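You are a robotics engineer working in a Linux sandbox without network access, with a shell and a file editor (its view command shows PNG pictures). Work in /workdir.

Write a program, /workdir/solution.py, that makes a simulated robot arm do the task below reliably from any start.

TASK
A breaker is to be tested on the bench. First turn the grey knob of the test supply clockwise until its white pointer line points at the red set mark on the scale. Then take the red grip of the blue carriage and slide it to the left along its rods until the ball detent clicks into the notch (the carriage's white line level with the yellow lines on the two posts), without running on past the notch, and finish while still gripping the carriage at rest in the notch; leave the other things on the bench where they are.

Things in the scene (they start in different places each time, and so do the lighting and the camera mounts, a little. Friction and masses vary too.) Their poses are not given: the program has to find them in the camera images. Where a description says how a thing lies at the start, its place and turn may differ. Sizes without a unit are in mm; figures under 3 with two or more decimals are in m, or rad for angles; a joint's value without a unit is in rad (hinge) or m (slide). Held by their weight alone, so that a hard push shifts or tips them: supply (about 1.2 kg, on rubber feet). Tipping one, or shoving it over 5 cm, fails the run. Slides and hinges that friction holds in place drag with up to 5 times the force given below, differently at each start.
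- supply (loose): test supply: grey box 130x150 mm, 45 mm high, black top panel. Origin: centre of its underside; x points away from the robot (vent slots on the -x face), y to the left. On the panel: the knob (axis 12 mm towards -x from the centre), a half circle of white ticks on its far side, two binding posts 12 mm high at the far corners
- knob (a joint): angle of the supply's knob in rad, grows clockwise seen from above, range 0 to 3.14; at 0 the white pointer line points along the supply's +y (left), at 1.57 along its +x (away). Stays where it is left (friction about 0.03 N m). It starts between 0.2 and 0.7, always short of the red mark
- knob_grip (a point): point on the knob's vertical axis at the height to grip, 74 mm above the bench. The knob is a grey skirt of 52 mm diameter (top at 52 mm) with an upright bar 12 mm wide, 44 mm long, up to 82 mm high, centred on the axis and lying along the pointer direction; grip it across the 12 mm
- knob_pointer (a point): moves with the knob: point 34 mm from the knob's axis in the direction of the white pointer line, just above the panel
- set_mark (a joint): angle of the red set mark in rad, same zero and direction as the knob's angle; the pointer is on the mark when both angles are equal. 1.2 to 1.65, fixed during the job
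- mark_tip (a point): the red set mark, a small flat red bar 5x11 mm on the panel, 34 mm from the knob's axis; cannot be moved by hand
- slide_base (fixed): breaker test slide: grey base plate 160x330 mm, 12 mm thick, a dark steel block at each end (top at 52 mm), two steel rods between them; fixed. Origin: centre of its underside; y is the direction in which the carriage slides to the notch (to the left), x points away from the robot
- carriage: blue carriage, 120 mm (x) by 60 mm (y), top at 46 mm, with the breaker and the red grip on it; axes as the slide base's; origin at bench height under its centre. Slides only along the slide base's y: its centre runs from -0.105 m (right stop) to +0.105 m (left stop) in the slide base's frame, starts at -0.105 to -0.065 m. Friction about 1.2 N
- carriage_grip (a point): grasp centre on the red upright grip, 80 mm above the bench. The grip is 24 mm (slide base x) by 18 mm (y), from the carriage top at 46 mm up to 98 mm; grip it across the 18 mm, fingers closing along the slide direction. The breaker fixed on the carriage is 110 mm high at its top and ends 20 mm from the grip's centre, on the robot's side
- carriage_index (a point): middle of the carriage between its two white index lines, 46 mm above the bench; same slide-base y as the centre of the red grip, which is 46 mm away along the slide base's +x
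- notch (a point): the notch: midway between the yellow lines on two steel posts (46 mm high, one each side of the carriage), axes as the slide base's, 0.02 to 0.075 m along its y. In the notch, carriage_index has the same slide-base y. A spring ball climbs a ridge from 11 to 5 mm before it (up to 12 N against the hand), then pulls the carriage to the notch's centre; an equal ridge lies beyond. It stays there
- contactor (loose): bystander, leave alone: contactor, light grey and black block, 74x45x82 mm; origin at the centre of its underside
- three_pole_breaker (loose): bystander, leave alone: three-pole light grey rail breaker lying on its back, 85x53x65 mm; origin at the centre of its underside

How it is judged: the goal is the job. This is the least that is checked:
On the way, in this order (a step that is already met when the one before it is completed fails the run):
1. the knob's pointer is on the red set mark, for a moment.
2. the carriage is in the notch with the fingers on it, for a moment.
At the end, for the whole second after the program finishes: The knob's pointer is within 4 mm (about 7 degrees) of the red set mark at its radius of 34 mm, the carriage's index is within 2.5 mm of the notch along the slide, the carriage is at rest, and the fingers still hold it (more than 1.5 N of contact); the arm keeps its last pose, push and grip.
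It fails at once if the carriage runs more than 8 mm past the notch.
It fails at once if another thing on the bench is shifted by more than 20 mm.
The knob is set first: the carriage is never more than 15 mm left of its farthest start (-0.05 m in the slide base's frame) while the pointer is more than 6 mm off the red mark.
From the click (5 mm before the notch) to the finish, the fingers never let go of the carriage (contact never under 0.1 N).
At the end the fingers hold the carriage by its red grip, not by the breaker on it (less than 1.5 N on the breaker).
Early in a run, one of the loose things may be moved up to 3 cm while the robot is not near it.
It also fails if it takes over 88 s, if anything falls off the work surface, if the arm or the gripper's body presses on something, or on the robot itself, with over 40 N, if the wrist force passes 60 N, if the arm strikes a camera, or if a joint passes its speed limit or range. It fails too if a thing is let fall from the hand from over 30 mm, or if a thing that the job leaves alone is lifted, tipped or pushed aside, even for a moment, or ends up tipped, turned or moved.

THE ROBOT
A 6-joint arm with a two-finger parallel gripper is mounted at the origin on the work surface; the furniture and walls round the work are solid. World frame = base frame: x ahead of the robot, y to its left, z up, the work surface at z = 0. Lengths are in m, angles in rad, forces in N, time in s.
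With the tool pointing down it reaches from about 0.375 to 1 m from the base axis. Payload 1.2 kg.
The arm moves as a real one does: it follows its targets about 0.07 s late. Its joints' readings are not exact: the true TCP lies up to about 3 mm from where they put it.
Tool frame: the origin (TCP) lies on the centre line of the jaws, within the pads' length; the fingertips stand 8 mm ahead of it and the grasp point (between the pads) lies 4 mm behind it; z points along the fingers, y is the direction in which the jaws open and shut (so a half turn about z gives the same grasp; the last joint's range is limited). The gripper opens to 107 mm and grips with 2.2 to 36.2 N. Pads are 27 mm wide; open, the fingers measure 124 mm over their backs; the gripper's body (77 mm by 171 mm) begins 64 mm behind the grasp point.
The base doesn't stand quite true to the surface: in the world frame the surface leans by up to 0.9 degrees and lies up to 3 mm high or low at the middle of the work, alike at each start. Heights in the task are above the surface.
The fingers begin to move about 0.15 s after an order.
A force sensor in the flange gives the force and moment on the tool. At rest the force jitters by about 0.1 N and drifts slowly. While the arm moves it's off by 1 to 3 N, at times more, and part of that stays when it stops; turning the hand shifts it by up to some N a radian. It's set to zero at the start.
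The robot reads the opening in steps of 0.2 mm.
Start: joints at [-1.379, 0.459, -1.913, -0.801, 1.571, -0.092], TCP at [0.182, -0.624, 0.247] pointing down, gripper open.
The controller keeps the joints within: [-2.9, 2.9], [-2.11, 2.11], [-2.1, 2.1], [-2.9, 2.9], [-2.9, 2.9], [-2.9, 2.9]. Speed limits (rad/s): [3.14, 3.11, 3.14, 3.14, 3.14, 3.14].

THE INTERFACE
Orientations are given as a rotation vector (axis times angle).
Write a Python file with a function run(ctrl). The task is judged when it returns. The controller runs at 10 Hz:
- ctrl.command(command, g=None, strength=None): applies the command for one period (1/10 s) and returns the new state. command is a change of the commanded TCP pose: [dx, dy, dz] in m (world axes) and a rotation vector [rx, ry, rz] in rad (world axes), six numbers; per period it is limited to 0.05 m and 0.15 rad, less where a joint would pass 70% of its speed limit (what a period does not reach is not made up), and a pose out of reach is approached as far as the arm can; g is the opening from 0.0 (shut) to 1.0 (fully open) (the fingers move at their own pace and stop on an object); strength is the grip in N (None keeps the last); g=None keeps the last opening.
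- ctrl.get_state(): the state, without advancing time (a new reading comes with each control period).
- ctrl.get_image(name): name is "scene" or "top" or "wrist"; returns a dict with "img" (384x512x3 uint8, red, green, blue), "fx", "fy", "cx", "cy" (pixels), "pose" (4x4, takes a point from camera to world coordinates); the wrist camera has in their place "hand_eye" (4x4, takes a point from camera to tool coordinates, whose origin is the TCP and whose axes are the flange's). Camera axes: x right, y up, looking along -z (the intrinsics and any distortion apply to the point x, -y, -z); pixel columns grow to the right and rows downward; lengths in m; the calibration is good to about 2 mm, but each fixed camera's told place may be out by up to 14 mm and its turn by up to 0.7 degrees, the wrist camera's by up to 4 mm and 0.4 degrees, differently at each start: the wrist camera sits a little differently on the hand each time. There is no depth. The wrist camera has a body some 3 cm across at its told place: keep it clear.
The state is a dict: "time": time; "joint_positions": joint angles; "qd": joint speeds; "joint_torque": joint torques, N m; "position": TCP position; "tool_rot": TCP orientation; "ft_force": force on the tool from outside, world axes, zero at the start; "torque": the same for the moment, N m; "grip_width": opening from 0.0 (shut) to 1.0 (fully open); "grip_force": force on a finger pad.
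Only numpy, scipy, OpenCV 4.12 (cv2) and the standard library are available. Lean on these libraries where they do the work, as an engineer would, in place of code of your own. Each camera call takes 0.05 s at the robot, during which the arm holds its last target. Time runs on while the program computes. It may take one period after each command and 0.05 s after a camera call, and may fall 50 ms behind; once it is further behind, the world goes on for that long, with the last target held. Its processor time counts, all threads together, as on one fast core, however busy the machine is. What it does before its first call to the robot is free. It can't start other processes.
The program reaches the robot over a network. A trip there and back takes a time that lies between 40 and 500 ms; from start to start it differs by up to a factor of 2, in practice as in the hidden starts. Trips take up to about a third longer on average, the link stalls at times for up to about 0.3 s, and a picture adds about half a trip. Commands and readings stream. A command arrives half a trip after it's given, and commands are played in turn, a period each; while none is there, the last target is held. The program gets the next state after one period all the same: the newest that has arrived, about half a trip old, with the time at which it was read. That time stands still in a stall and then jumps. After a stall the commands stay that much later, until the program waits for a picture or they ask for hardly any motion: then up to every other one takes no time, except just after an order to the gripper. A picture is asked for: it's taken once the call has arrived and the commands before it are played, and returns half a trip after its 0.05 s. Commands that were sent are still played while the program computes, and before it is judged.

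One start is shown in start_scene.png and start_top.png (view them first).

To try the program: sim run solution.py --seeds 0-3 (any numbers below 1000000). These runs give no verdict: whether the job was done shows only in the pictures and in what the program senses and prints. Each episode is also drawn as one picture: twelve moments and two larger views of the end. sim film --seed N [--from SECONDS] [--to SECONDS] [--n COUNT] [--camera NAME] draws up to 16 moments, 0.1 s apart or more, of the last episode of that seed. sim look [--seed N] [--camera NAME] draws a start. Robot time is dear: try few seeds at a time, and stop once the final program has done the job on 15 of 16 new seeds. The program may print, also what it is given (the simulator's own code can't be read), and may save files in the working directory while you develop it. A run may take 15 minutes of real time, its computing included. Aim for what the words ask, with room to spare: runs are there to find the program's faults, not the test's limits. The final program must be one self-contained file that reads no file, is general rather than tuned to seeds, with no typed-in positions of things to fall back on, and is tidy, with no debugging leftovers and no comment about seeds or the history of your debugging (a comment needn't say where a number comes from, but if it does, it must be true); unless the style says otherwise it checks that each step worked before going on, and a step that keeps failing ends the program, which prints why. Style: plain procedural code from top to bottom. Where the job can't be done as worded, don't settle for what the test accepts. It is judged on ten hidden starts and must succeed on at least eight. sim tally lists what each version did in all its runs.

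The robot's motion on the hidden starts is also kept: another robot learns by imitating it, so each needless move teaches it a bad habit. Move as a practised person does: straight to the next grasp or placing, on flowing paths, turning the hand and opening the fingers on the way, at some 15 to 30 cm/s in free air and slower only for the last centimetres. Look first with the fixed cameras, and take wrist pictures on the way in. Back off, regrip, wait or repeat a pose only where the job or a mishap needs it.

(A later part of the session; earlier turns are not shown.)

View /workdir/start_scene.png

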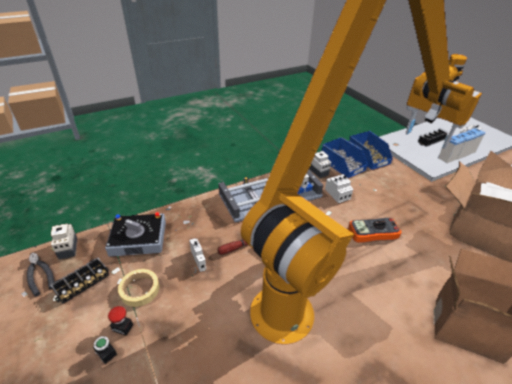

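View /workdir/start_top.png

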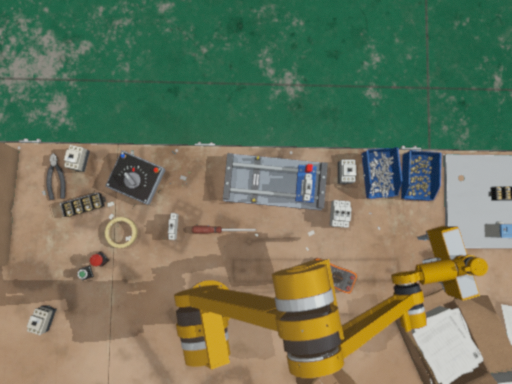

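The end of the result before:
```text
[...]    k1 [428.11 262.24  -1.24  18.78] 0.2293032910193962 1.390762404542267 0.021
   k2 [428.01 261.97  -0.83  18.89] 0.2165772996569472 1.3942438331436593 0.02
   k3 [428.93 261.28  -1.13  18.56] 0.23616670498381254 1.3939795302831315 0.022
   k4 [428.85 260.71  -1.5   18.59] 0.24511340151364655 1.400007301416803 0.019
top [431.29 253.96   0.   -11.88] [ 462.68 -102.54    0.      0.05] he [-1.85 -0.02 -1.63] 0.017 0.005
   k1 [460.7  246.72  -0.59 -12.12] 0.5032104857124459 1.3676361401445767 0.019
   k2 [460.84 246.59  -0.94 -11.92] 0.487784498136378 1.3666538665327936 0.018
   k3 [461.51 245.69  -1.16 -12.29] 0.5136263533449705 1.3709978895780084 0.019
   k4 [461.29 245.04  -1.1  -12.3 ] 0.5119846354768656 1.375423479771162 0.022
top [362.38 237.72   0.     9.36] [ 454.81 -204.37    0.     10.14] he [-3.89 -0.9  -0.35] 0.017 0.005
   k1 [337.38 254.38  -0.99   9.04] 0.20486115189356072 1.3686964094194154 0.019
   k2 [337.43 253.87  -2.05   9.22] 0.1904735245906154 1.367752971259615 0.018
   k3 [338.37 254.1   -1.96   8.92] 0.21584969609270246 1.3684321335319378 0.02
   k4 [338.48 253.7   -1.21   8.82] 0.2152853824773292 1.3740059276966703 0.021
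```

```bash
cd /workdir; cat > wrap.txt <<'E'

import pickle, time
_run = run
class Spy:
    def __init__(s, c): s.c=c; s.log=[]; s.pics=[]
    def get_state(s): return s.c.get_state()
    def command(s, cmd, g=None, strength=None):
        st=s.c.command(cmd,g=g,strength=strength); s.log.append((np.array(cmd),g,st)); return st
    def get_image(s,n):
        w=s.c.get_image(n); s.pics.append((n,len(s.log),dict(w,s=s.c.get_state()))); return w
def run(ctrl):
    s=Spy(ctrl)
    try: _run(s)
    finally:
        s.get_image('wrist')
        pickle.dump((s.log,s.pics),open('d/r_%d.pkl'%(time.time()*1000),'wb'))
E
cat solution.py wrap.txt > dev.py; sim run dev.py --seeds 0-1
cat > show.py <<'E'
import sys,pickle,glob,numpy as np,cv2
from scipy.spatial.transform import Rotation as Rot
np.set_printoptions(precision=1,suppress=True,linewidth=200)
F=sorted(glob.glob('d/r_*'))[-int(sys.argv[1]):]
rows=[]
for f in F:
    log,pics=pickle.load(open(f,'rb')); print(f)
    p=pics[0][2]['s']['position'].copy(); at=[i for _,i,_ in pics]
    for i,(c,g,s) in enumerate(log):
        p=p+c[:3]
        if i in at: print('--pic')
        if i>=at[2] and len(sys.argv)>2:
            R=Rot.from_rotvec(s['tool_rot']).as_matrix()
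            print(i,'%.2f'%s['time'],p*1e3,s['position']*1e3,'%.1f'%np.degrees(np.arctan2(-R[1,0],-R[0,0])),'F',s['ft_force'],'Mz %.2f'%s['torque'][2],'w %.1f gf %.1f'%(s['grip_width']*107,s['grip_force']))
    rows.append([w['img'][:,:,::-1] for n,_,w in pics[2:]])
n=max(map(len,rows)); n+=n%2
im=np.vstack([np.hstack((r+[0*r[0]]*n)[k*n//2:(k+1)*n//2]) for r in rows for k in (0,1)])
cv2.imwrite('d/m.png',im)
E
python3 show.py 2 v
```

View /workdir/d/m.png

```text
seed 0: ran (19.1 s)
  peaks (forces smoothed over 0.04 s; joint_speed as a share of its limit): {'wrist_N': 11.69, 'joint_speed': 0.42}
seed 1: ran (20.6 s)
  peaks (forces smoothed over 0.04 s; joint_speed as a share of its limit): {'wrist_N': 13.33, 'joint_speed': 0.39}
seed 0 drawn, picture: /workdir/pics/film_13_0.png
seed 1 drawn, picture: /workdir/pics/film_13_1.png
2 run
d/r_1799215024582.pkl
--pic
--pic
55 6.36 [428.3 239.3 184.7] [428.5 239.7 185.5] 64.2 F [ 4.4 -2.3 -1.1] Mz 0.01 w 107.0 gf 0.0
56 6.46 [427.5 236.3 182. ] [428.5 239.7 185.5] 64.2 F [ 4.3 -2.4 -1.1] Mz 0.01 w 107.0 gf 0.0
57 6.56 [425.9 229.7 174.6] [428.4 239.5 185.4] 64.2 F [ 3.9 -2.4 -0.7] Mz 0.02 w 106.6 gf 0.0
58 6.65 [424.6 224.8 159.6] [427.8 237.3 183. ] 64.1 F [ 4.5 -1.9 -0.1] Mz 0.02 w 94.0 gf 0.0
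59 6.76 [424.2 223.2 140. ] [426.1 230.7 175.5] 62.5 F [ 3.  -2.7  0.8] Mz 0.01 w 72.2 gf 0.0
60 6.86 [424.1 222.8 119.9] [425.1 225.2 162. ] 59.8 F [ 4.3 -3.1  1.5] Mz 0.01 w 51.3 gf 0.0
61 6.94 [424.  222.6 100.2] [424.7 223.1 146.3] 58.5 F [ 4.  -3.2  0.5] Mz 0.01 w 43.5 gf 0.0
62 7.06 [424.  222.6  84.2] [424.2 222.3 122.5] 58.2 F [ 3.6 -2.8  0.2] Mz 0.00 w 42.2 gf 0.0
63 7.17 [424.  222.6  74.1] [424.1 222.2 102.3] 58.2 F [ 4.8 -1.6  1.1] Mz 0.02 w 42.0 gf 0.0
64 7.23 [424.  222.6  70. ] [424.  222.1  90.7] 58.2 F [ 4.7 -1.7 -1. ] Mz 0.02 w 42.0 gf 0.0
65 7.36 [424.  222.6  69.5] [423.7 222.1  75.2] 58.2 F [ 4.4 -3.  -0.6] Mz 0.00 w 42.0 gf 0.0
--pic
66 7.72 [424.  222.6  69.5] [424.2 222.2  69.7] 58.1 F [ 4.9 -2.8 -0.5] Mz 0.02 w 42.0 gf 0.0
67 7.83 [424.  222.6  69.5] [424.2 222.3  69.7] 58.2 F [ 5.1 -2.6 -0.2] Mz 0.02 w 42.0 gf 0.0
68 7.93 [424.  222.6  69.5] [424.1 222.4  69.7] 58.2 F [ 5.6 -2.5 -0.6] Mz 0.02 w 42.0 gf 0.0
69 8.05 [424.  222.6  69.5] [424.1 222.4  69.7] 58.2 F [ 5.5 -2.3 -0.7] Mz 0.02 w 27.5 gf 0.0
70 8.14 [424.  222.6  69.5] [423.9 222.5  69.7] 58.2 F [ 3.7 -2.8  0.6] Mz -0.06 w 11.9 gf 24.9
--pic
71 8.53 [424.  222.6  69.5] [423.9 222.5  69.7] 58.2 F [ 3.9 -2.8  0.2] Mz -0.06 w 11.9 gf 24.9
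72 8.63 [424.  222.6  69.5] [423.9 222.5  69.7] 58.1 F [ 4.2 -2.9 -0.1] Mz -0.04 w 11.9 gf 24.9
73 8.74 [424.  222.6  69.5] [423.9 222.5  69.7] 57.6 F [ 4.2 -2.8  0.6] Mz 0.11 w 11.9 gf 24.9
74 8.82 [424.  222.6  69.5] [423.9 222.5  69.7] 55.4 F [ 3.4 -2.7 -0.1] Mz 0.11 w 11.9 gf 24.9
75 8.93 [424.  222.6  69.5] [424.  222.5  69.7] 48.6 F [ 2.8 -5.   0.9] Mz 0.11 w 11.9 gf 24.9
76 9.03 [424.  222.6  69.5] [424.  222.4  69.7] 41.2 F [ 5.2 -7.4  2. ] Mz 0.12 w 11.9 gf 24.9
77 9.14 [424.  222.6  69.5] [424.1 222.4  69.7] 33.3 F [ 6.4 -7.4  1.1] Mz 0.14 w 11.9 gf 25.0
78 9.23 [424.  222.6  69.5] [424.1 222.3  69.7] 26.7 F [ 5.4 -8.9  0.2] Mz 0.12 w 11.9 gf 25.0
79 9.33 [424.  222.6  69.5] [424.2 222.2  69.7] 19.2 F [  6.7 -10.5  -0.1] Mz 0.15 w 11.9 gf 25.0
80 9.42 [424.  222.6  69.5] [424.2 222.1  69.7] 12.9 F [  5.5 -12.8   0.5] Mz 0.16 w 11.9 gf 25.0
81 9.53 [424.  222.6  69.5] [424.2 222.   69.7] 4.4 F [  5.6 -13.8  -0.1] Mz 0.15 w 11.9 gf 25.0
--pic
82 9.91 [424.  222.6  69.5] [424.2 222.2  69.7] -2.3 F [  4.7 -15.3   1.1] Mz 0.16 w 11.9 gf 25.0
83 10.02 [424.  222.6  69.5] [424.2 222.3  69.7] -2.4 F [  4.5 -15.5   1.5] Mz 0.14 w 11.9 gf 25.0
84 10.12 [424.  222.6  69.5] [424.2 222.3  69.7] -2.4 F [  5.3 -15.5   1.7] Mz 0.14 w 11.9 gf 25.0
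85 10.22 [424.  222.6  69.5] [424.2 223.2  69.5] -2.4 F [  4.4 -10.6  -0.2] Mz 0.08 w 23.4 gf 0.0
86 10.32 [424.  222.6  70.1] [424.2 223.2  69.5] -2.4 F [  4.3 -10.6  -0.1] Mz 0.07 w 38.8 gf 0.0
87 10.41 [424.  222.6  75.4] [424.2 223.2  69.5] -2.4 F [  4.3 -10.8  -0.4] Mz 0.07 w 41.5 gf 0.0
88 10.51 [424.  222.6  88.1] [424.2 223.2  69.6] -2.4 F [  4.5 -10.6  -0.2] Mz 0.07 w 42.0 gf 0.0
89 10.62 [424.1 222.2 108.2] [423.7 222.8  73.2] -2.4 F [  4.9 -10.4  -0.5] Mz 0.07 w 42.0 gf 0.0
90 10.72 [424.4 220.1 132.9] [423.2 222.5  83.8] -2.4 F [  4.6 -10.3  -0.7] Mz 0.07 w 42.0 gf 0.0
91 10.82 [425.3 213.1 157.2] [423.4 222.5 102.5] -2.3 F [  4.  -11.2  -1. ] Mz 0.06 w 42.0 gf 0.0
92 10.93 [427.5 196.8 176.2] [423.8 221.2 126.6] -2.3 F [  4.2 -10.8  -1.6] Mz 0.07 w 42.0 gf 0.0
93 11.03 [430.6 174.  186.7] [424.7 215.9 151.7] -1.8 F [  4.6 -10.    0.7] Mz 0.06 w 42.0 gf 0.0
94 11.11 [433.9 149.4 192.2] [426.6 205.6 169.7] -0.7 F [  4.3 -10.4  -1.1] Mz 0.06 w 42.0 gf 0.0
95 11.22 [437.2 124.4 195.3] [430.2 181.7 186.3] 1.4 F [ 4.7 -8.6  0.3] Mz 0.06 w 42.0 gf 0.0
96 11.30 [440.6  99.3 197.1] [432.7 163.3 191.8] 2.6 F [ 3.9 -9.8  0.7] Mz 0.06 w 42.0 gf 0.0
97 11.42 [444.   74.2 198.2] [436.6 133.9 196.2] 4.2 F [  4.8 -10.8  -1.9] Mz 0.07 w 42.0 gf 0.0
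98 11.53 [447.4  49.  198.8] [440.1 106.5 198.4] 5.3 F [ 4.3 -8.8 -1. ] Mz 0.06 w 42.0 gf 0.0
99 11.62 [450.8  23.8 199.2] [443.5  81.3 199.6] 6.2 F [ 4.  -9.4  0.4] Mz 0.05 w 42.0 gf 0.0
100 11.72 [454.2  -1.3 199.4] [447.   56.1 200.2] 6.8 F [ 5.3 -9.6  0.9] Mz 0.07 w 42.0 gf 0.0
101 11.82 [457.6 -26.5 199.5] [449.8  33.1 200.7] 7.3 F [ 4.  -9.3 -0.2] Mz 0.06 w 42.0 gf 0.0
102 11.93 [460.9 -51.1 199.5] [453.8   3.7 201.5] 7.7 F [ 6.7 -9.5 -0.2] Mz 0.06 w 42.0 gf 0.0
103 12.03 [463.5 -71.1 199.5] [456.9 -19.4 201.7] 7.9 F [ 5.  -9.7 -1.1] Mz 0.06 w 42.0 gf 0.0
104 12.11 [465.2 -83.7 199.5] [459.7 -40.1 201.7] 8.1 F [ 5.5 -8.5  0.3] Mz 0.06 w 42.0 gf 0.0
105 12.22 [465.9 -88.8 199.5] [463.1 -65.8 201.6] 8.1 F [ 4.9 -9.   0.5] Mz 0.06 w 42.0 gf 0.0
106 12.32 [466.  -89.5 199.5] [465.  -80.7 201.3] 8.1 F [ 4.5 -8.1  0. ] Mz 0.05 w 42.0 gf 0.0
--pic
107 12.69 [466.  -90.  199.4] [466.  -89.2 200. ] 8.2 F [ 5.5 -8.4 -0.5] Mz 0.07 w 42.0 gf 0.0
108 12.80 [465.9 -94.3 198.5] [466.1 -89.2 199.9] 8.2 F [ 5.8 -7.9 -0.3] Mz 0.06 w 42.0 gf 0.0
109 12.90 [ 465.6 -104.6  196.3] [466.1 -89.5 199.7] 8.3 F [ 5.6 -7.8 -0.2] Mz 0.06 w 42.0 gf 0.0
110 13.00 [ 465.1 -121.   192.2] [466.  -93.4 199. ] 8.3 F [ 5.6 -8.1  0.1] Mz 0.06 w 42.0 gf 0.0
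111 13.08 [ 464.5 -140.2  184.5] [ 465.8 -101.2  197.4] 8.4 F [ 6.  -7.4  0.8] Mz 0.06 w 42.0 gf 0.0
112 13.18 [ 464.1 -153.6  168.5] [ 465.4 -115.   194.2] 8.4 F [ 4.8 -7.9  0.5] Mz 0.05 w 42.0 gf 0.0
113 13.30 [ 464.  -158.5  147.9] [ 464.8 -138.5  185.5] 8.5 F [ 5.6 -9.4 -0.1] Mz 0.05 w 42.0 gf 0.0
114 13.40 [ 463.9 -160.   126.7] [ 464.3 -153.4  170.8] 8.6 F [ 3.8 -9.   0.2] Mz 0.04 w 42.0 gf 0.0
115 13.50 [ 463.9 -160.5  106. ] [ 464.3 -159.9  150.2] 8.7 F [ 4.7 -8.3  0. ] Mz 0.06 w 42.0 gf 0.0
116 13.58 [ 463.9 -160.6   89.1] [ 464.1 -161.3  132.2] 8.7 F [ 5.5 -9.2 -0.3] Mz 0.07 w 42.0 gf 0.0
117 13.70 [ 463.9 -160.6   78.5] [ 464.1 -161.5  107.8] 8.8 F [ 5.  -9.1 -1. ] Mz 0.06 w 42.0 gf 0.0
118 13.79 [ 463.9 -160.6   74.1] [ 463.9 -161.4   91.4] 8.8 F [ 4.1 -9.7  0.1] Mz 0.06 w 42.0 gf 0.0
119 13.90 [ 463.9 -160.6   73.6] [ 463.5 -161.2   78.8] 8.8 F [ 3.8 -8.4 -0.8] Mz 0.06 w 42.0 gf 0.0
--pic
120 14.27 [ 463.9 -160.6   73.6] [ 464.  -160.9   73.8] 8.9 F [ 4.2 -8.5  0. ] Mz 0.06 w 42.0 gf 0.0
121 14.36 [ 463.9 -160.6   73.6] [ 464.  -160.8   73.8] 8.9 F [ 4.5 -8.4 -0.3] Mz 0.06 w 42.0 gf 0.0
122 14.48 [ 463.9 -160.6   73.6] [ 464.  -160.7   73.8] 8.9 F [ 4.6 -8.4 -0.2] Mz 0.06 w 41.3 gf 0.0
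123 14.58 [ 463.9 -160.6   73.6] [ 464.  -160.7   73.8] 8.9 F [ 4.8 -8.2 -0.5] Mz 0.07 w 25.8 gf 0.0
124 14.65 [ 463.9 -160.6   73.6] [ 464.  -160.6   73.8] 8.9 F [ 6.1 -9.3  3.5] Mz -0.06 w 17.9 gf 20.0
125 14.78 [ 463.8 -159.6   73.6] [ 464.  -160.6   73.8] 8.9 F [ 5.6 -8.9  2.5] Mz -0.07 w 17.9 gf 20.0
126 14.87 [ 462.6 -152.4   73.6] [ 464.  -160.6   73.8] 8.9 F [ 5.6 -8.7  2.3] Mz -0.07 w 17.9 gf 20.0
127 14.97 [ 460.6 -139.    73.6] [ 463.9 -160.1   73.8] 8.8 F [  5.8 -10.3   4.3] Mz 0.01 w 17.9 gf 20.0
128 15.09 [ 458.3 -124.6   73.6] [ 462.9 -153.6   73.8] 8.8 F [  5.6 -10.5   4.8] Mz 0.05 w 17.9 gf 20.0
129 15.19 [ 456.1 -110.2   73.6] [ 461.2 -142.5   73.8] 8.8 F [ 7.7 -9.3  4.7] Mz 0.07 w 17.9 gf 20.0
130 15.28 [454.  -97.   73.6] [ 459.3 -130.    73.8] 8.8 F [  7.1 -10.4   3.7] Mz 0.04 w 17.9 gf 20.0
131 15.38 [452.6 -88.1  73.6] [ 456.9 -115.1   73.7] 8.9 F [  5.8 -11.3   3.3] Mz -0.05 w 17.9 gf 20.0
132 15.47 [451.7 -82.2  73.6] [ 454.9 -102.3   73.7] 8.9 F [  5.9 -10.5   3.3] Mz -0.11 w 17.9 gf 20.0
133 15.58 [451.1 -78.3  73.6] [453.1 -90.4  73.7] 8.9 F [  6.9 -10.5   2.5] Mz -0.18 w 17.9 gf 20.0
134 15.68 [450.6 -75.4  73.6] [452.  -83.7  73.7] 8.9 F [ 7.7 -9.3  3.1] Mz -0.17 w 17.9 gf 20.0
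135 15.78 [450.2 -72.5  73.6] [451.4 -79.5  73.7] 8.9 F [ 7.1 -9.2  3.4] Mz -0.12 w 17.9 gf 20.0
136 15.89 [449.7 -69.6  73.6] [450.9 -76.3  73.7] 8.9 F [ 6.8 -9.4  4.3] Mz -0.08 w 17.9 gf 20.0
137 15.97 [449.3 -66.9  73.6] [450.7 -75.   73.7] 8.8 F [  7.6 -14.7   4.8] Mz -0.03 w 17.9 gf 20.0
138 16.08 [449.1 -65.5  73.6] [450.5 -73.3  73.7] 8.8 F [  7.9 -18.3   4.4] Mz 0.10 w 17.9 gf 20.1
139 16.18 [449.  -65.3  73.6] [449.9 -70.1  73.7] 8.8 F [  7.6 -13.8   4.5] Mz 0.08 w 17.9 gf 20.0
--pic
140 16.56 [449.  -65.3  73.6] [449.2 -65.2  73.7] 8.9 F [ 6.8 -7.9  5. ] Mz -0.19 w 17.9 gf 20.0
141 16.66 [449.  -65.3  73.6] [449.2 -65.1  73.7] 8.9 F [ 7.  -7.8  5.1] Mz -0.19 w 17.9 gf 20.0
142 16.74 [449.  -65.3  73.6] [449.2 -65.1  73.7] 8.9 F [ 6.9 -7.9  5.1] Mz -0.19 w 17.9 gf 20.0
143 16.86 [449.  -65.3  73.6] [449.2 -65.1  73.7] 8.9 F [ 6.9 -7.7  5.1] Mz -0.19 w 17.9 gf 20.0
144 16.94 [449.  -65.3  73.6] [449.2 -65.1  73.7] 8.9 F [ 6.5 -7.7  5.1] Mz -0.19 w 17.9 gf 20.0
145 17.05 [449.  -65.3  73.6] [449.2 -65.1  73.7] 8.9 F [ 6.9 -7.9  5. ] Mz -0.19 w 17.9 gf 20.0
146 17.15 [449.  -65.3  73.6] [449.2 -65.1  73.7] 8.9 F [ 6.5 -8.1  4.9] Mz -0.19 w 17.9 gf 20.0
147 17.26 [449.  -65.3  73.6] [449.2 -65.1  73.7] 8.9 F [ 7.  -7.6  5.2] Mz -0.19 w 17.9 gf 20.0
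148 17.33 [449.  -65.3  73.6] [449.2 -65.1  73.7] 8.9 F [ 6.8 -7.6  5. ] Mz -0.19 w 17.9 gf 20.0
149 17.46 [449.  -65.3  73.6] [449.2 -65.1  73.7] 8.9 F [ 6.8 -7.5  5. ] Mz -0.19 w 17.9 gf 20.0
d/r_1799215025337.pkl
--pic
--pic
55 6.52 [405.8 242.9 184.8] [405.5 243.2 185.5] 49.4 F [-5.  -0.1 -0.1] Mz -0.04 w 107.0 gf 0.0
56 6.58 [409.6 240.3 183.3] [405.5 243.2 185.5] 49.4 F [-5.1  0.2  0.1] Mz -0.05 w 107.0 gf 0.0
57 6.71 [418.5 234.1 179.4] [405.6 243.2 185.4] 49.5 F [-5.2  0.1  0.3] Mz -0.04 w 107.0 gf 0.0
58 6.82 [431.6 225.  170.2] [408.  241.7 184.5] 49.6 F [-4.4  0.8 -0.8] Mz -0.05 w 97.0 gf 0.0
59 6.91 [439.5 219.5 150.1] [414.5 237.4 181.9] 49.7 F [-5.  -0.1 -0.3] Mz -0.05 w 79.1 gf 0.0
60 7.01 [441.5 218.1 127. ] [425.9 229.2 175.4] 50.4 F [-5.  -0.5  0.2] Mz -0.03 w 58.2 gf 0.0
61 7.08 [441.9 217.8 104.4] [433.2 223.7 167.8] 50.8 F [-4.3 -0.3  1.6] Mz -0.03 w 45.8 gf 0.0
62 7.19 [442.  217.7  85.9] [440.6 218.8 147.6] 51.8 F [-3.6 -0.4  0.3] Mz -0.03 w 42.4 gf 0.0
63 7.28 [442.  217.7  74.3] [442.7 217.4 125.7] 52.0 F [-3.9 -1.8 -0.4] Mz -0.04 w 42.0 gf 0.0
64 7.41 [442.  217.7  69.5] [442.6 217.1  97.9] 52.1 F [-4.6 -1.   0.5] Mz -0.04 w 42.0 gf 0.0
65 7.51 [442.  217.7  69. ] [442.3 217.   81.1] 52.1 F [-4.1 -1.2  0.5] Mz -0.03 w 42.0 gf 0.0
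--pic
66 7.93 [442.  217.7  69. ] [442.2 217.5  69.3] 52.1 F [-3.1 -0.5  0.6] Mz -0.02 w 42.0 gf 0.0
67 8.03 [442.  217.7  69. ] [442.2 217.6  69.3] 52.2 F [-3.  -0.9  0.6] Mz -0.02 w 42.0 gf 0.0
68 8.14 [442.  217.7  69. ] [442.1 217.6  69.3] 52.2 F [-3.  -0.6  0.8] Mz -0.02 w 42.0 gf 0.0
69 8.24 [442.  217.7  69. ] [442.1 217.7  69.3] 52.2 F [-3.3 -0.7  0.8] Mz -0.03 w 33.5 gf 0.0
70 8.34 [442.  217.7  69. ] [442.1 217.7  69.3] 52.2 F [-2.7 -0.8  0.8] Mz -0.03 w 14.1 gf 0.0
71 8.45 [442.  217.7  69. ] [442.3 217.4  69.3] 52.2 F [-3.  -2.1  0.5] Mz 0.09 w 12.1 gf 24.8
--pic
72 8.88 [442.  217.7  69. ] [442.3 217.4  69.3] 52.2 F [-3.3 -2.3  0.9] Mz 0.08 w 12.1 gf 24.8
73 8.97 [442.  217.7  69. ] [442.3 217.4  69.3] 52.2 F [-3.5 -2.1  0.6] Mz 0.08 w 12.1 gf 24.8
74 9.07 [442.  217.7  69. ] [442.3 217.4  69.3] 51.8 F [-3.2 -2.7  0.4] Mz 0.11 w 12.1 gf 24.8
75 9.17 [442.  217.7  69. ] [442.3 217.4  69.3] 49.5 F [-2.9 -2.8  0.4] Mz 0.10 w 12.1 gf 24.8
76 9.25 [442.  217.7  69. ] [442.3 217.4  69.3] 45.3 F [-1.9 -2.2  0.8] Mz 0.09 w 12.1 gf 24.8
77 9.37 [442.  217.7  69. ] [442.4 217.3  69.2] 37.4 F [-2.1 -3.9  1.3] Mz 0.10 w 11.9 gf 24.8
78 9.47 [442.  217.7  69. ] [442.4 217.2  69.2] 29.8 F [-2.5 -3.4  0.9] Mz 0.11 w 11.9 gf 24.8
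79 9.57 [442.  217.7  69. ] [442.5 217.1  69.2] 22.8 F [-2.4 -1.8  2.2] Mz 0.09 w 11.9 gf 24.8
80 9.66 [442.  217.7  69. ] [442.5 217.1  69.2] 17.3 F [-2.8 -3.7  1.3] Mz 0.11 w 11.9 gf 24.8
81 9.78 [442.  217.7  69. ] [442.6 217.   69.2] 11.1 F [-4.9 -3.5  1.6] Mz 0.12 w 11.9 gf 24.8
82 9.88 [442.  217.7  69. ] [442.6 216.9  69.2] 4.5 F [-4.5 -2.9  1. ] Mz 0.11 w 11.9 gf 24.8
--pic
83 10.28 [442.  217.7  69. ] [442.6 216.9  69.2] -4.5 F [-3.8 -2.7  1.3] Mz 0.12 w 11.9 gf 24.8
84 10.42 [442.  217.7  69. ] [442.6 216.9  69.2] -4.5 F [-3.8 -2.4  1.3] Mz 0.12 w 11.9 gf 24.8
85 10.51 [442.  217.7  69. ] [442.6 216.9  69.2] -4.5 F [-3.8 -2.6  1.6] Mz 0.12 w 11.9 gf 24.8
86 10.62 [442.  217.7  69. ] [442.1 217.7  69.2] -4.5 F [-5.9  2.5 -0.1] Mz -0.01 w 21.9 gf 0.0
87 10.71 [442.  217.7  69.6] [442.1 217.7  69.2] -4.5 F [-5.9  2.6 -0.1] Mz -0.00 w 36.7 gf 0.0
88 10.83 [442.  217.7  75.3] [442.1 217.8  69.2] -4.5 F [-5.9  2.2 -0.3] Mz -0.00 w 41.6 gf 0.0
89 10.90 [442.  217.7  89.2] [442.1 217.8  69.2] -4.5 F [-5.9  2.5  0.2] Mz -0.01 w 41.8 gf 0.0
90 11.03 [442.  216.9 111.1] [441.6 217.6  71.2] -4.5 F [-6.5  3.  -0.5] Mz -0.01 w 42.0 gf 0.0
91 11.12 [441.8 212.7 137.7] [441.  217.4  79.7] -4.5 F [-6.5  2.6 -1.6] Mz 0.01 w 42.0 gf 0.0
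92 11.18 [441.2 199.6 161.7] [441.  217.4  88.7] -4.5 F [-7.1  3.3 -0.6] Mz -0.01 w 42.0 gf 0.0
93 11.32 [440.3 176.9 177.1] [441.1 215.8 121.7] -4.4 F [-7.2  4.8 -0.4] Mz -0.01 w 42.0 gf 0.0
94 11.43 [439.1 150.6 185.4] [441.4 208.8 148.2] -4.4 F [-6.7  3.1 -1.3] Mz 0.01 w 42.0 gf 0.0
95 11.53 [438.  123.4 190.3] [441.1 192.3 169.8] -4.8 F [-6.5  2.2 -0.4] Mz -0.00 w 42.0 gf 0.0
96 11.62 [436.8  96.  193.4] [440.2 167.8 182.8] -5.5 F [-6.9  2.3 -0.1] Mz 0.01 w 42.0 gf 0.0
97 11.71 [435.6  68.4 195.4] [439.  145.1 188.9] -6.1 F [-6.9  1.7 -0.3] Mz 0.00 w 42.0 gf 0.0
98 11.82 [434.5  40.8 196.8] [437.7 113.  193.5] -6.8 F [-6.7  3.6  0.7] Mz -0.00 w 42.0 gf 0.0
99 11.93 [433.3  13.2 197.7] [436.6  85.3 196. ] -7.3 F [-6.3  2.8  1.2] Mz 0.00 w 42.0 gf 0.0
100 12.00 [432.1 -14.4 198.4] [435.7  64.6 197.3] -7.6 F [-5.5  1.8 -0.8] Mz 0.01 w 42.0 gf 0.0
101 12.13 [430.9 -42.  198.8] [434.2  27.8 198.9] -8.0 F [-6.7  3.4 -0.6] Mz -0.01 w 42.0 gf 0.0
102 12.20 [429.8 -69.6 199.1] [433.4   9.4 199.4] -8.2 F [-7.2  4.1  0.9] Mz -0.01 w 42.0 gf 0.0
103 12.32 [428.6 -97.3 199.3] [432.  -25.1 200. ] -8.5 F [-5.9  2.3 -0.6] Mz 0.01 w 42.0 gf 0.0
104 12.43 [ 427.4 -124.9  199.4] [430.6 -49.2 200.5] -8.7 F [-7.3  3.6  1.5] Mz -0.01 w 42.0 gf 0.0
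105 12.53 [ 426.2 -152.5  199.5] [429.6 -77.8 201.3] -8.8 F [-7.2  3.1  0.7] Mz -0.01 w 42.0 gf 0.0
106 12.62 [ 425.  -180.1  199.5] [ 428.6 -101.   201.5] -8.9 F [-6.2  3.7  0.9] Mz -0.01 w 42.0 gf 0.0
107 12.72 [ 423.9 -207.1  199.5] [ 427.5 -128.7  201.6] -9.0 F [-8.2  1.9  1.6] Mz 0.01 w 42.0 gf 0.0
108 12.82 [ 423.  -229.   199.5] [ 426.2 -158.7  201.7] -9.1 F [-6.8  3.3  0.9] Mz -0.00 w 42.0 gf 0.0
109 12.93 [ 422.4 -242.8  199.5] [ 425.1 -186.2  201.7] -9.2 F [-5.9  3.6  1.4] Mz -0.00 w 42.0 gf 0.0
110 13.03 [ 422.1 -248.5  199.5] [ 423.8 -214.1  201.6] -9.3 F [-7.3  3.1  1.1] Mz -0.00 w 42.0 gf 0.0
111 13.12 [ 422.1 -249.2  199.5] [ 422.9 -232.5  201.3] -9.3 F [-6.6  3.2  0.8] Mz 0.01 w 42.0 gf 0.0
--pic
112 13.61 [ 422.1 -249.8  199.4] [ 422.2 -248.9  200.1] -9.2 F [-6.2  3.5  0.4] Mz 0.00 w 42.0 gf 0.0
113 13.69 [ 421.7 -254.4  198.6] [ 422.2 -249.   200. ] -9.2 F [-6.4  3.6  0.3] Mz -0.01 w 42.0 gf 0.0
114 13.81 [ 420.9 -265.8  196.7] [ 422.4 -249.2  199.7] -9.2 F [-6.2  3.7 -0.2] Mz -0.01 w 42.0 gf 0.0
115 13.88 [ 419.5 -283.7  193.3] [ 422.3 -251.   199.6] -9.1 F [-6.6  3.5 -0.1] Mz -0.01 w 42.0 gf 0.0
116 14.00 [ 417.9 -305.3  187.4] [ 421.8 -260.3  198.2] -9.1 F [-6.6  3.3  0.3] Mz -0.00 w 42.0 gf 0.0
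117 14.09 [ 416.5 -324.5  175.1] [ 420.7 -274.3  195.7] -9.2 F [-6.5  4.3  0.5] Mz -0.01 w 42.0 gf 0.0
118 14.20 [ 415.8 -333.8  154.3] [ 418.9 -296.6  190.4] -9.4 F [-6.2  3.6  1.7] Mz -0.00 w 42.0 gf 0.0
119 14.30 [ 415.6 -336.6  131.4] [ 417.  -317.5  180.9] -9.7 F [-6.7  2.7  0.1] Mz 0.01 w 42.0 gf 0.0
120 14.40 [ 415.5 -337.3  109. ] [ 415.4 -332.   163.5] -10.0 F [-7.1  3.4  1.3] Mz -0.00 w 42.0 gf 0.0
121 14.49 [ 415.5 -337.5   90.7] [ 414.7 -336.3  146.9] -10.1 F [-7.2  4.2  0.7] Mz -0.01 w 42.0 gf 0.0
122 14.60 [ 415.5 -337.5   79.1] [ 415.5 -338.1  124.4] -10.0 F [-6.   3.8 -0.5] Mz -0.00 w 42.0 gf 0.0
123 14.70 [ 415.5 -337.5   74.4] [ 415.4 -338.1  102.6] -9.9 F [-6.1  3.  -0.4] Mz 0.00 w 42.0 gf 0.0
124 14.77 [ 415.5 -337.5   73.8] [ 415.2 -337.9   90.5] -9.9 F [-7.2  3.4 -1.4] Mz 0.01 w 42.0 gf 0.0
--pic
125 15.23 [ 415.5 -337.5   73.8] [ 415.5 -337.9   74.1] -9.9 F [-7.3  2.7  0.4] Mz 0.02 w 42.0 gf 0.0
126 15.33 [ 415.5 -337.5   73.8] [ 415.5 -337.8   74.1] -9.9 F [-7.2  2.6 -0.2] Mz 0.01 w 42.0 gf 0.0
127 15.41 [ 415.5 -337.5   73.8] [ 415.5 -337.7   74.1] -9.9 F [-7.   2.5 -0.1] Mz 0.01 w 42.0 gf 0.0
128 15.53 [ 415.5 -337.5   73.8] [ 415.6 -337.7   74.1] -9.9 F [-7.   2.6 -0.2] Mz 0.01 w 33.5 gf 0.0
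129 15.63 [ 415.5 -337.5   73.8] [ 415.6 -337.5   74.1] -9.9 F [-6.9  2.3 -0. ] Mz -0.12 w 17.9 gf 20.0
130 15.72 [ 415.7 -336.6   73.8] [ 415.6 -337.5   74.1] -9.9 F [-7.6  2.2 -0.2] Mz -0.12 w 17.9 gf 20.0
131 15.84 [ 416.9 -329.7   73.8] [ 415.6 -337.5   74.1] -9.9 F [-7.7  2.4 -0.2] Mz -0.13 w 17.9 gf 20.0
132 15.94 [ 419.1 -316.9   73.8] [ 415.6 -337.5   74.1] -9.9 F [-7.7  1.1  0.9] Mz -0.09 w 17.9 gf 20.0
133 16.02 [ 421.5 -303.2   73.8] [ 415.8 -336.4   74.1] -9.9 F [-7.1  0.   4.1] Mz 0.01 w 17.9 gf 20.0
134 16.12 [ 423.8 -289.5   73.8] [ 417.2 -328.4   74.1] -10.0 F [-6.1 -0.3  3.6] Mz 0.07 w 17.9 gf 20.0
135 16.24 [ 426.2 -275.9   73.8] [ 419.9 -312.7   74.1] -9.9 F [-6.7  2.7  1.9] Mz -0.08 w 17.9 gf 20.0
136 16.31 [ 428.6 -262.2   73.8] [ 421.6 -303.    74.2] -9.9 F [-6.4  2.3  1.4] Mz -0.16 w 17.9 gf 20.0
137 16.43 [ 431.  -248.5   73.8] [ 424.4 -286.8   74.2] -9.9 F [-6.4  0.6  2.7] Mz -0.19 w 17.9 gf 20.0
138 16.52 [ 433.4 -234.8   73.8] [ 426.8 -273.2   74.2] -9.9 F [-7.4  1.7  2.4] Mz -0.22 w 17.9 gf 20.0
139 16.63 [ 435.2 -224.1   73.8] [ 429.4 -258.5   74.2] -9.9 F [-6.8  1.9  3.6] Mz -0.19 w 17.9 gf 20.0
140 16.74 [ 436.5 -216.8   73.8] [ 431.9 -243.8   74.2] -9.9 F [-6.4  2.3  5. ] Mz -0.18 w 17.9 gf 20.0
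141 16.84 [ 437.4 -212.    73.8] [ 434.2 -230.9   74.2] -9.8 F [-6.   2.5  4.2] Mz -0.25 w 17.9 gf 20.0
142 16.93 [ 437.9 -208.7   73.8] [ 435.7 -221.8   74.2] -9.8 F [-6.5  2.2  5.9] Mz -0.27 w 17.9 gf 20.0
143 17.03 [ 438.4 -205.9   73.8] [ 436.9 -215.2   74.2] -9.8 F [-5.8  1.6  6.4] Mz -0.26 w 17.9 gf 20.0
144 17.13 [ 438.9 -203.2   73.8] [ 437.7 -210.8   74.2] -9.8 F [-7.   2.6  6.6] Mz -0.24 w 17.9 gf 20.0
145 17.24 [ 439.4 -200.5   73.8] [ 438.2 -207.6   74.2] -9.9 F [-6.3  2.   6. ] Mz -0.21 w 17.9 gf 20.0
146 17.34 [ 439.8 -197.9   73.8] [ 438.4 -206.5   74.2] -9.9 F [-8.6 -7.4  5.5] Mz -0.05 w 17.9 gf 20.1
147 17.43 [ 440.  -196.5   73.8] [ 438.6 -205.5   74.2] -10.0 F [-8.7 -8.8  5.8] Mz 0.04 w 18.1 gf 20.1
148 17.50 [ 440.1 -196.4   73.8] [ 439.  -202.9   74.2] -10.0 F [-7.1 -4.2  6. ] Mz 0.06 w 17.9 gf 20.0
--pic
149 17.98 [ 440.1 -196.4   73.8] [ 440.2 -196.3   74.2] -9.9 F [-6.5  2.6  6.5] Mz -0.20 w 17.9 gf 20.0
150 18.06 [ 440.1 -196.4   73.8] [ 440.2 -196.3   74.2] -9.9 F [-6.2  2.7  6.5] Mz -0.21 w 17.9 gf 20.0
151 18.16 [ 440.1 -196.4   73.8] [ 440.2 -196.3   74.2] -9.9 F [-6.5  2.4  6.3] Mz -0.21 w 17.9 gf 20.0
152 18.27 [ 440.1 -196.4   73.8] [ 440.2 -196.3   74.2] -9.9 F [-6.4  2.6  6.3] Mz -0.21 w 17.9 gf 20.0
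153 18.36 [ 440.1 -196.4   73.8] [ 440.2 -196.3   74.2] -9.9 F [-6.5  2.9  6.3] Mz -0.21 w 17.9 gf 20.0
154 18.48 [ 440.1 -196.4   73.8] [ 440.2 -196.3   74.2] -9.9 F [-6.5  2.6  6.6] Mz -0.21 w 17.9 gf 20.0
155 18.57 [ 440.1 -196.4   73.8] [ 440.2 -196.3   74.2] -9.9 F [-6.7  2.8  6.8] Mz -0.21 w 17.9 gf 20.0
156 18.67 [ 440.1 -196.4   73.8] [ 440.2 -196.3   74.2] -9.9 F [-6.6  2.5  6.2] Mz -0.21 w 17.9 gf 20.0
157 18.77 [ 440.1 -196.4   73.8] [ 440.2 -196.3   74.2] -9.9 F [-6.3  3.1  6.6] Mz -0.22 w 17.9 gf 20.0
158 18.88 [ 440.1 -196.4   73.8] [ 440.2 -196.3   74.2] -9.9 F [-6.7  2.5  6.3] Mz -0.20 w 17.9 gf 20.0
```

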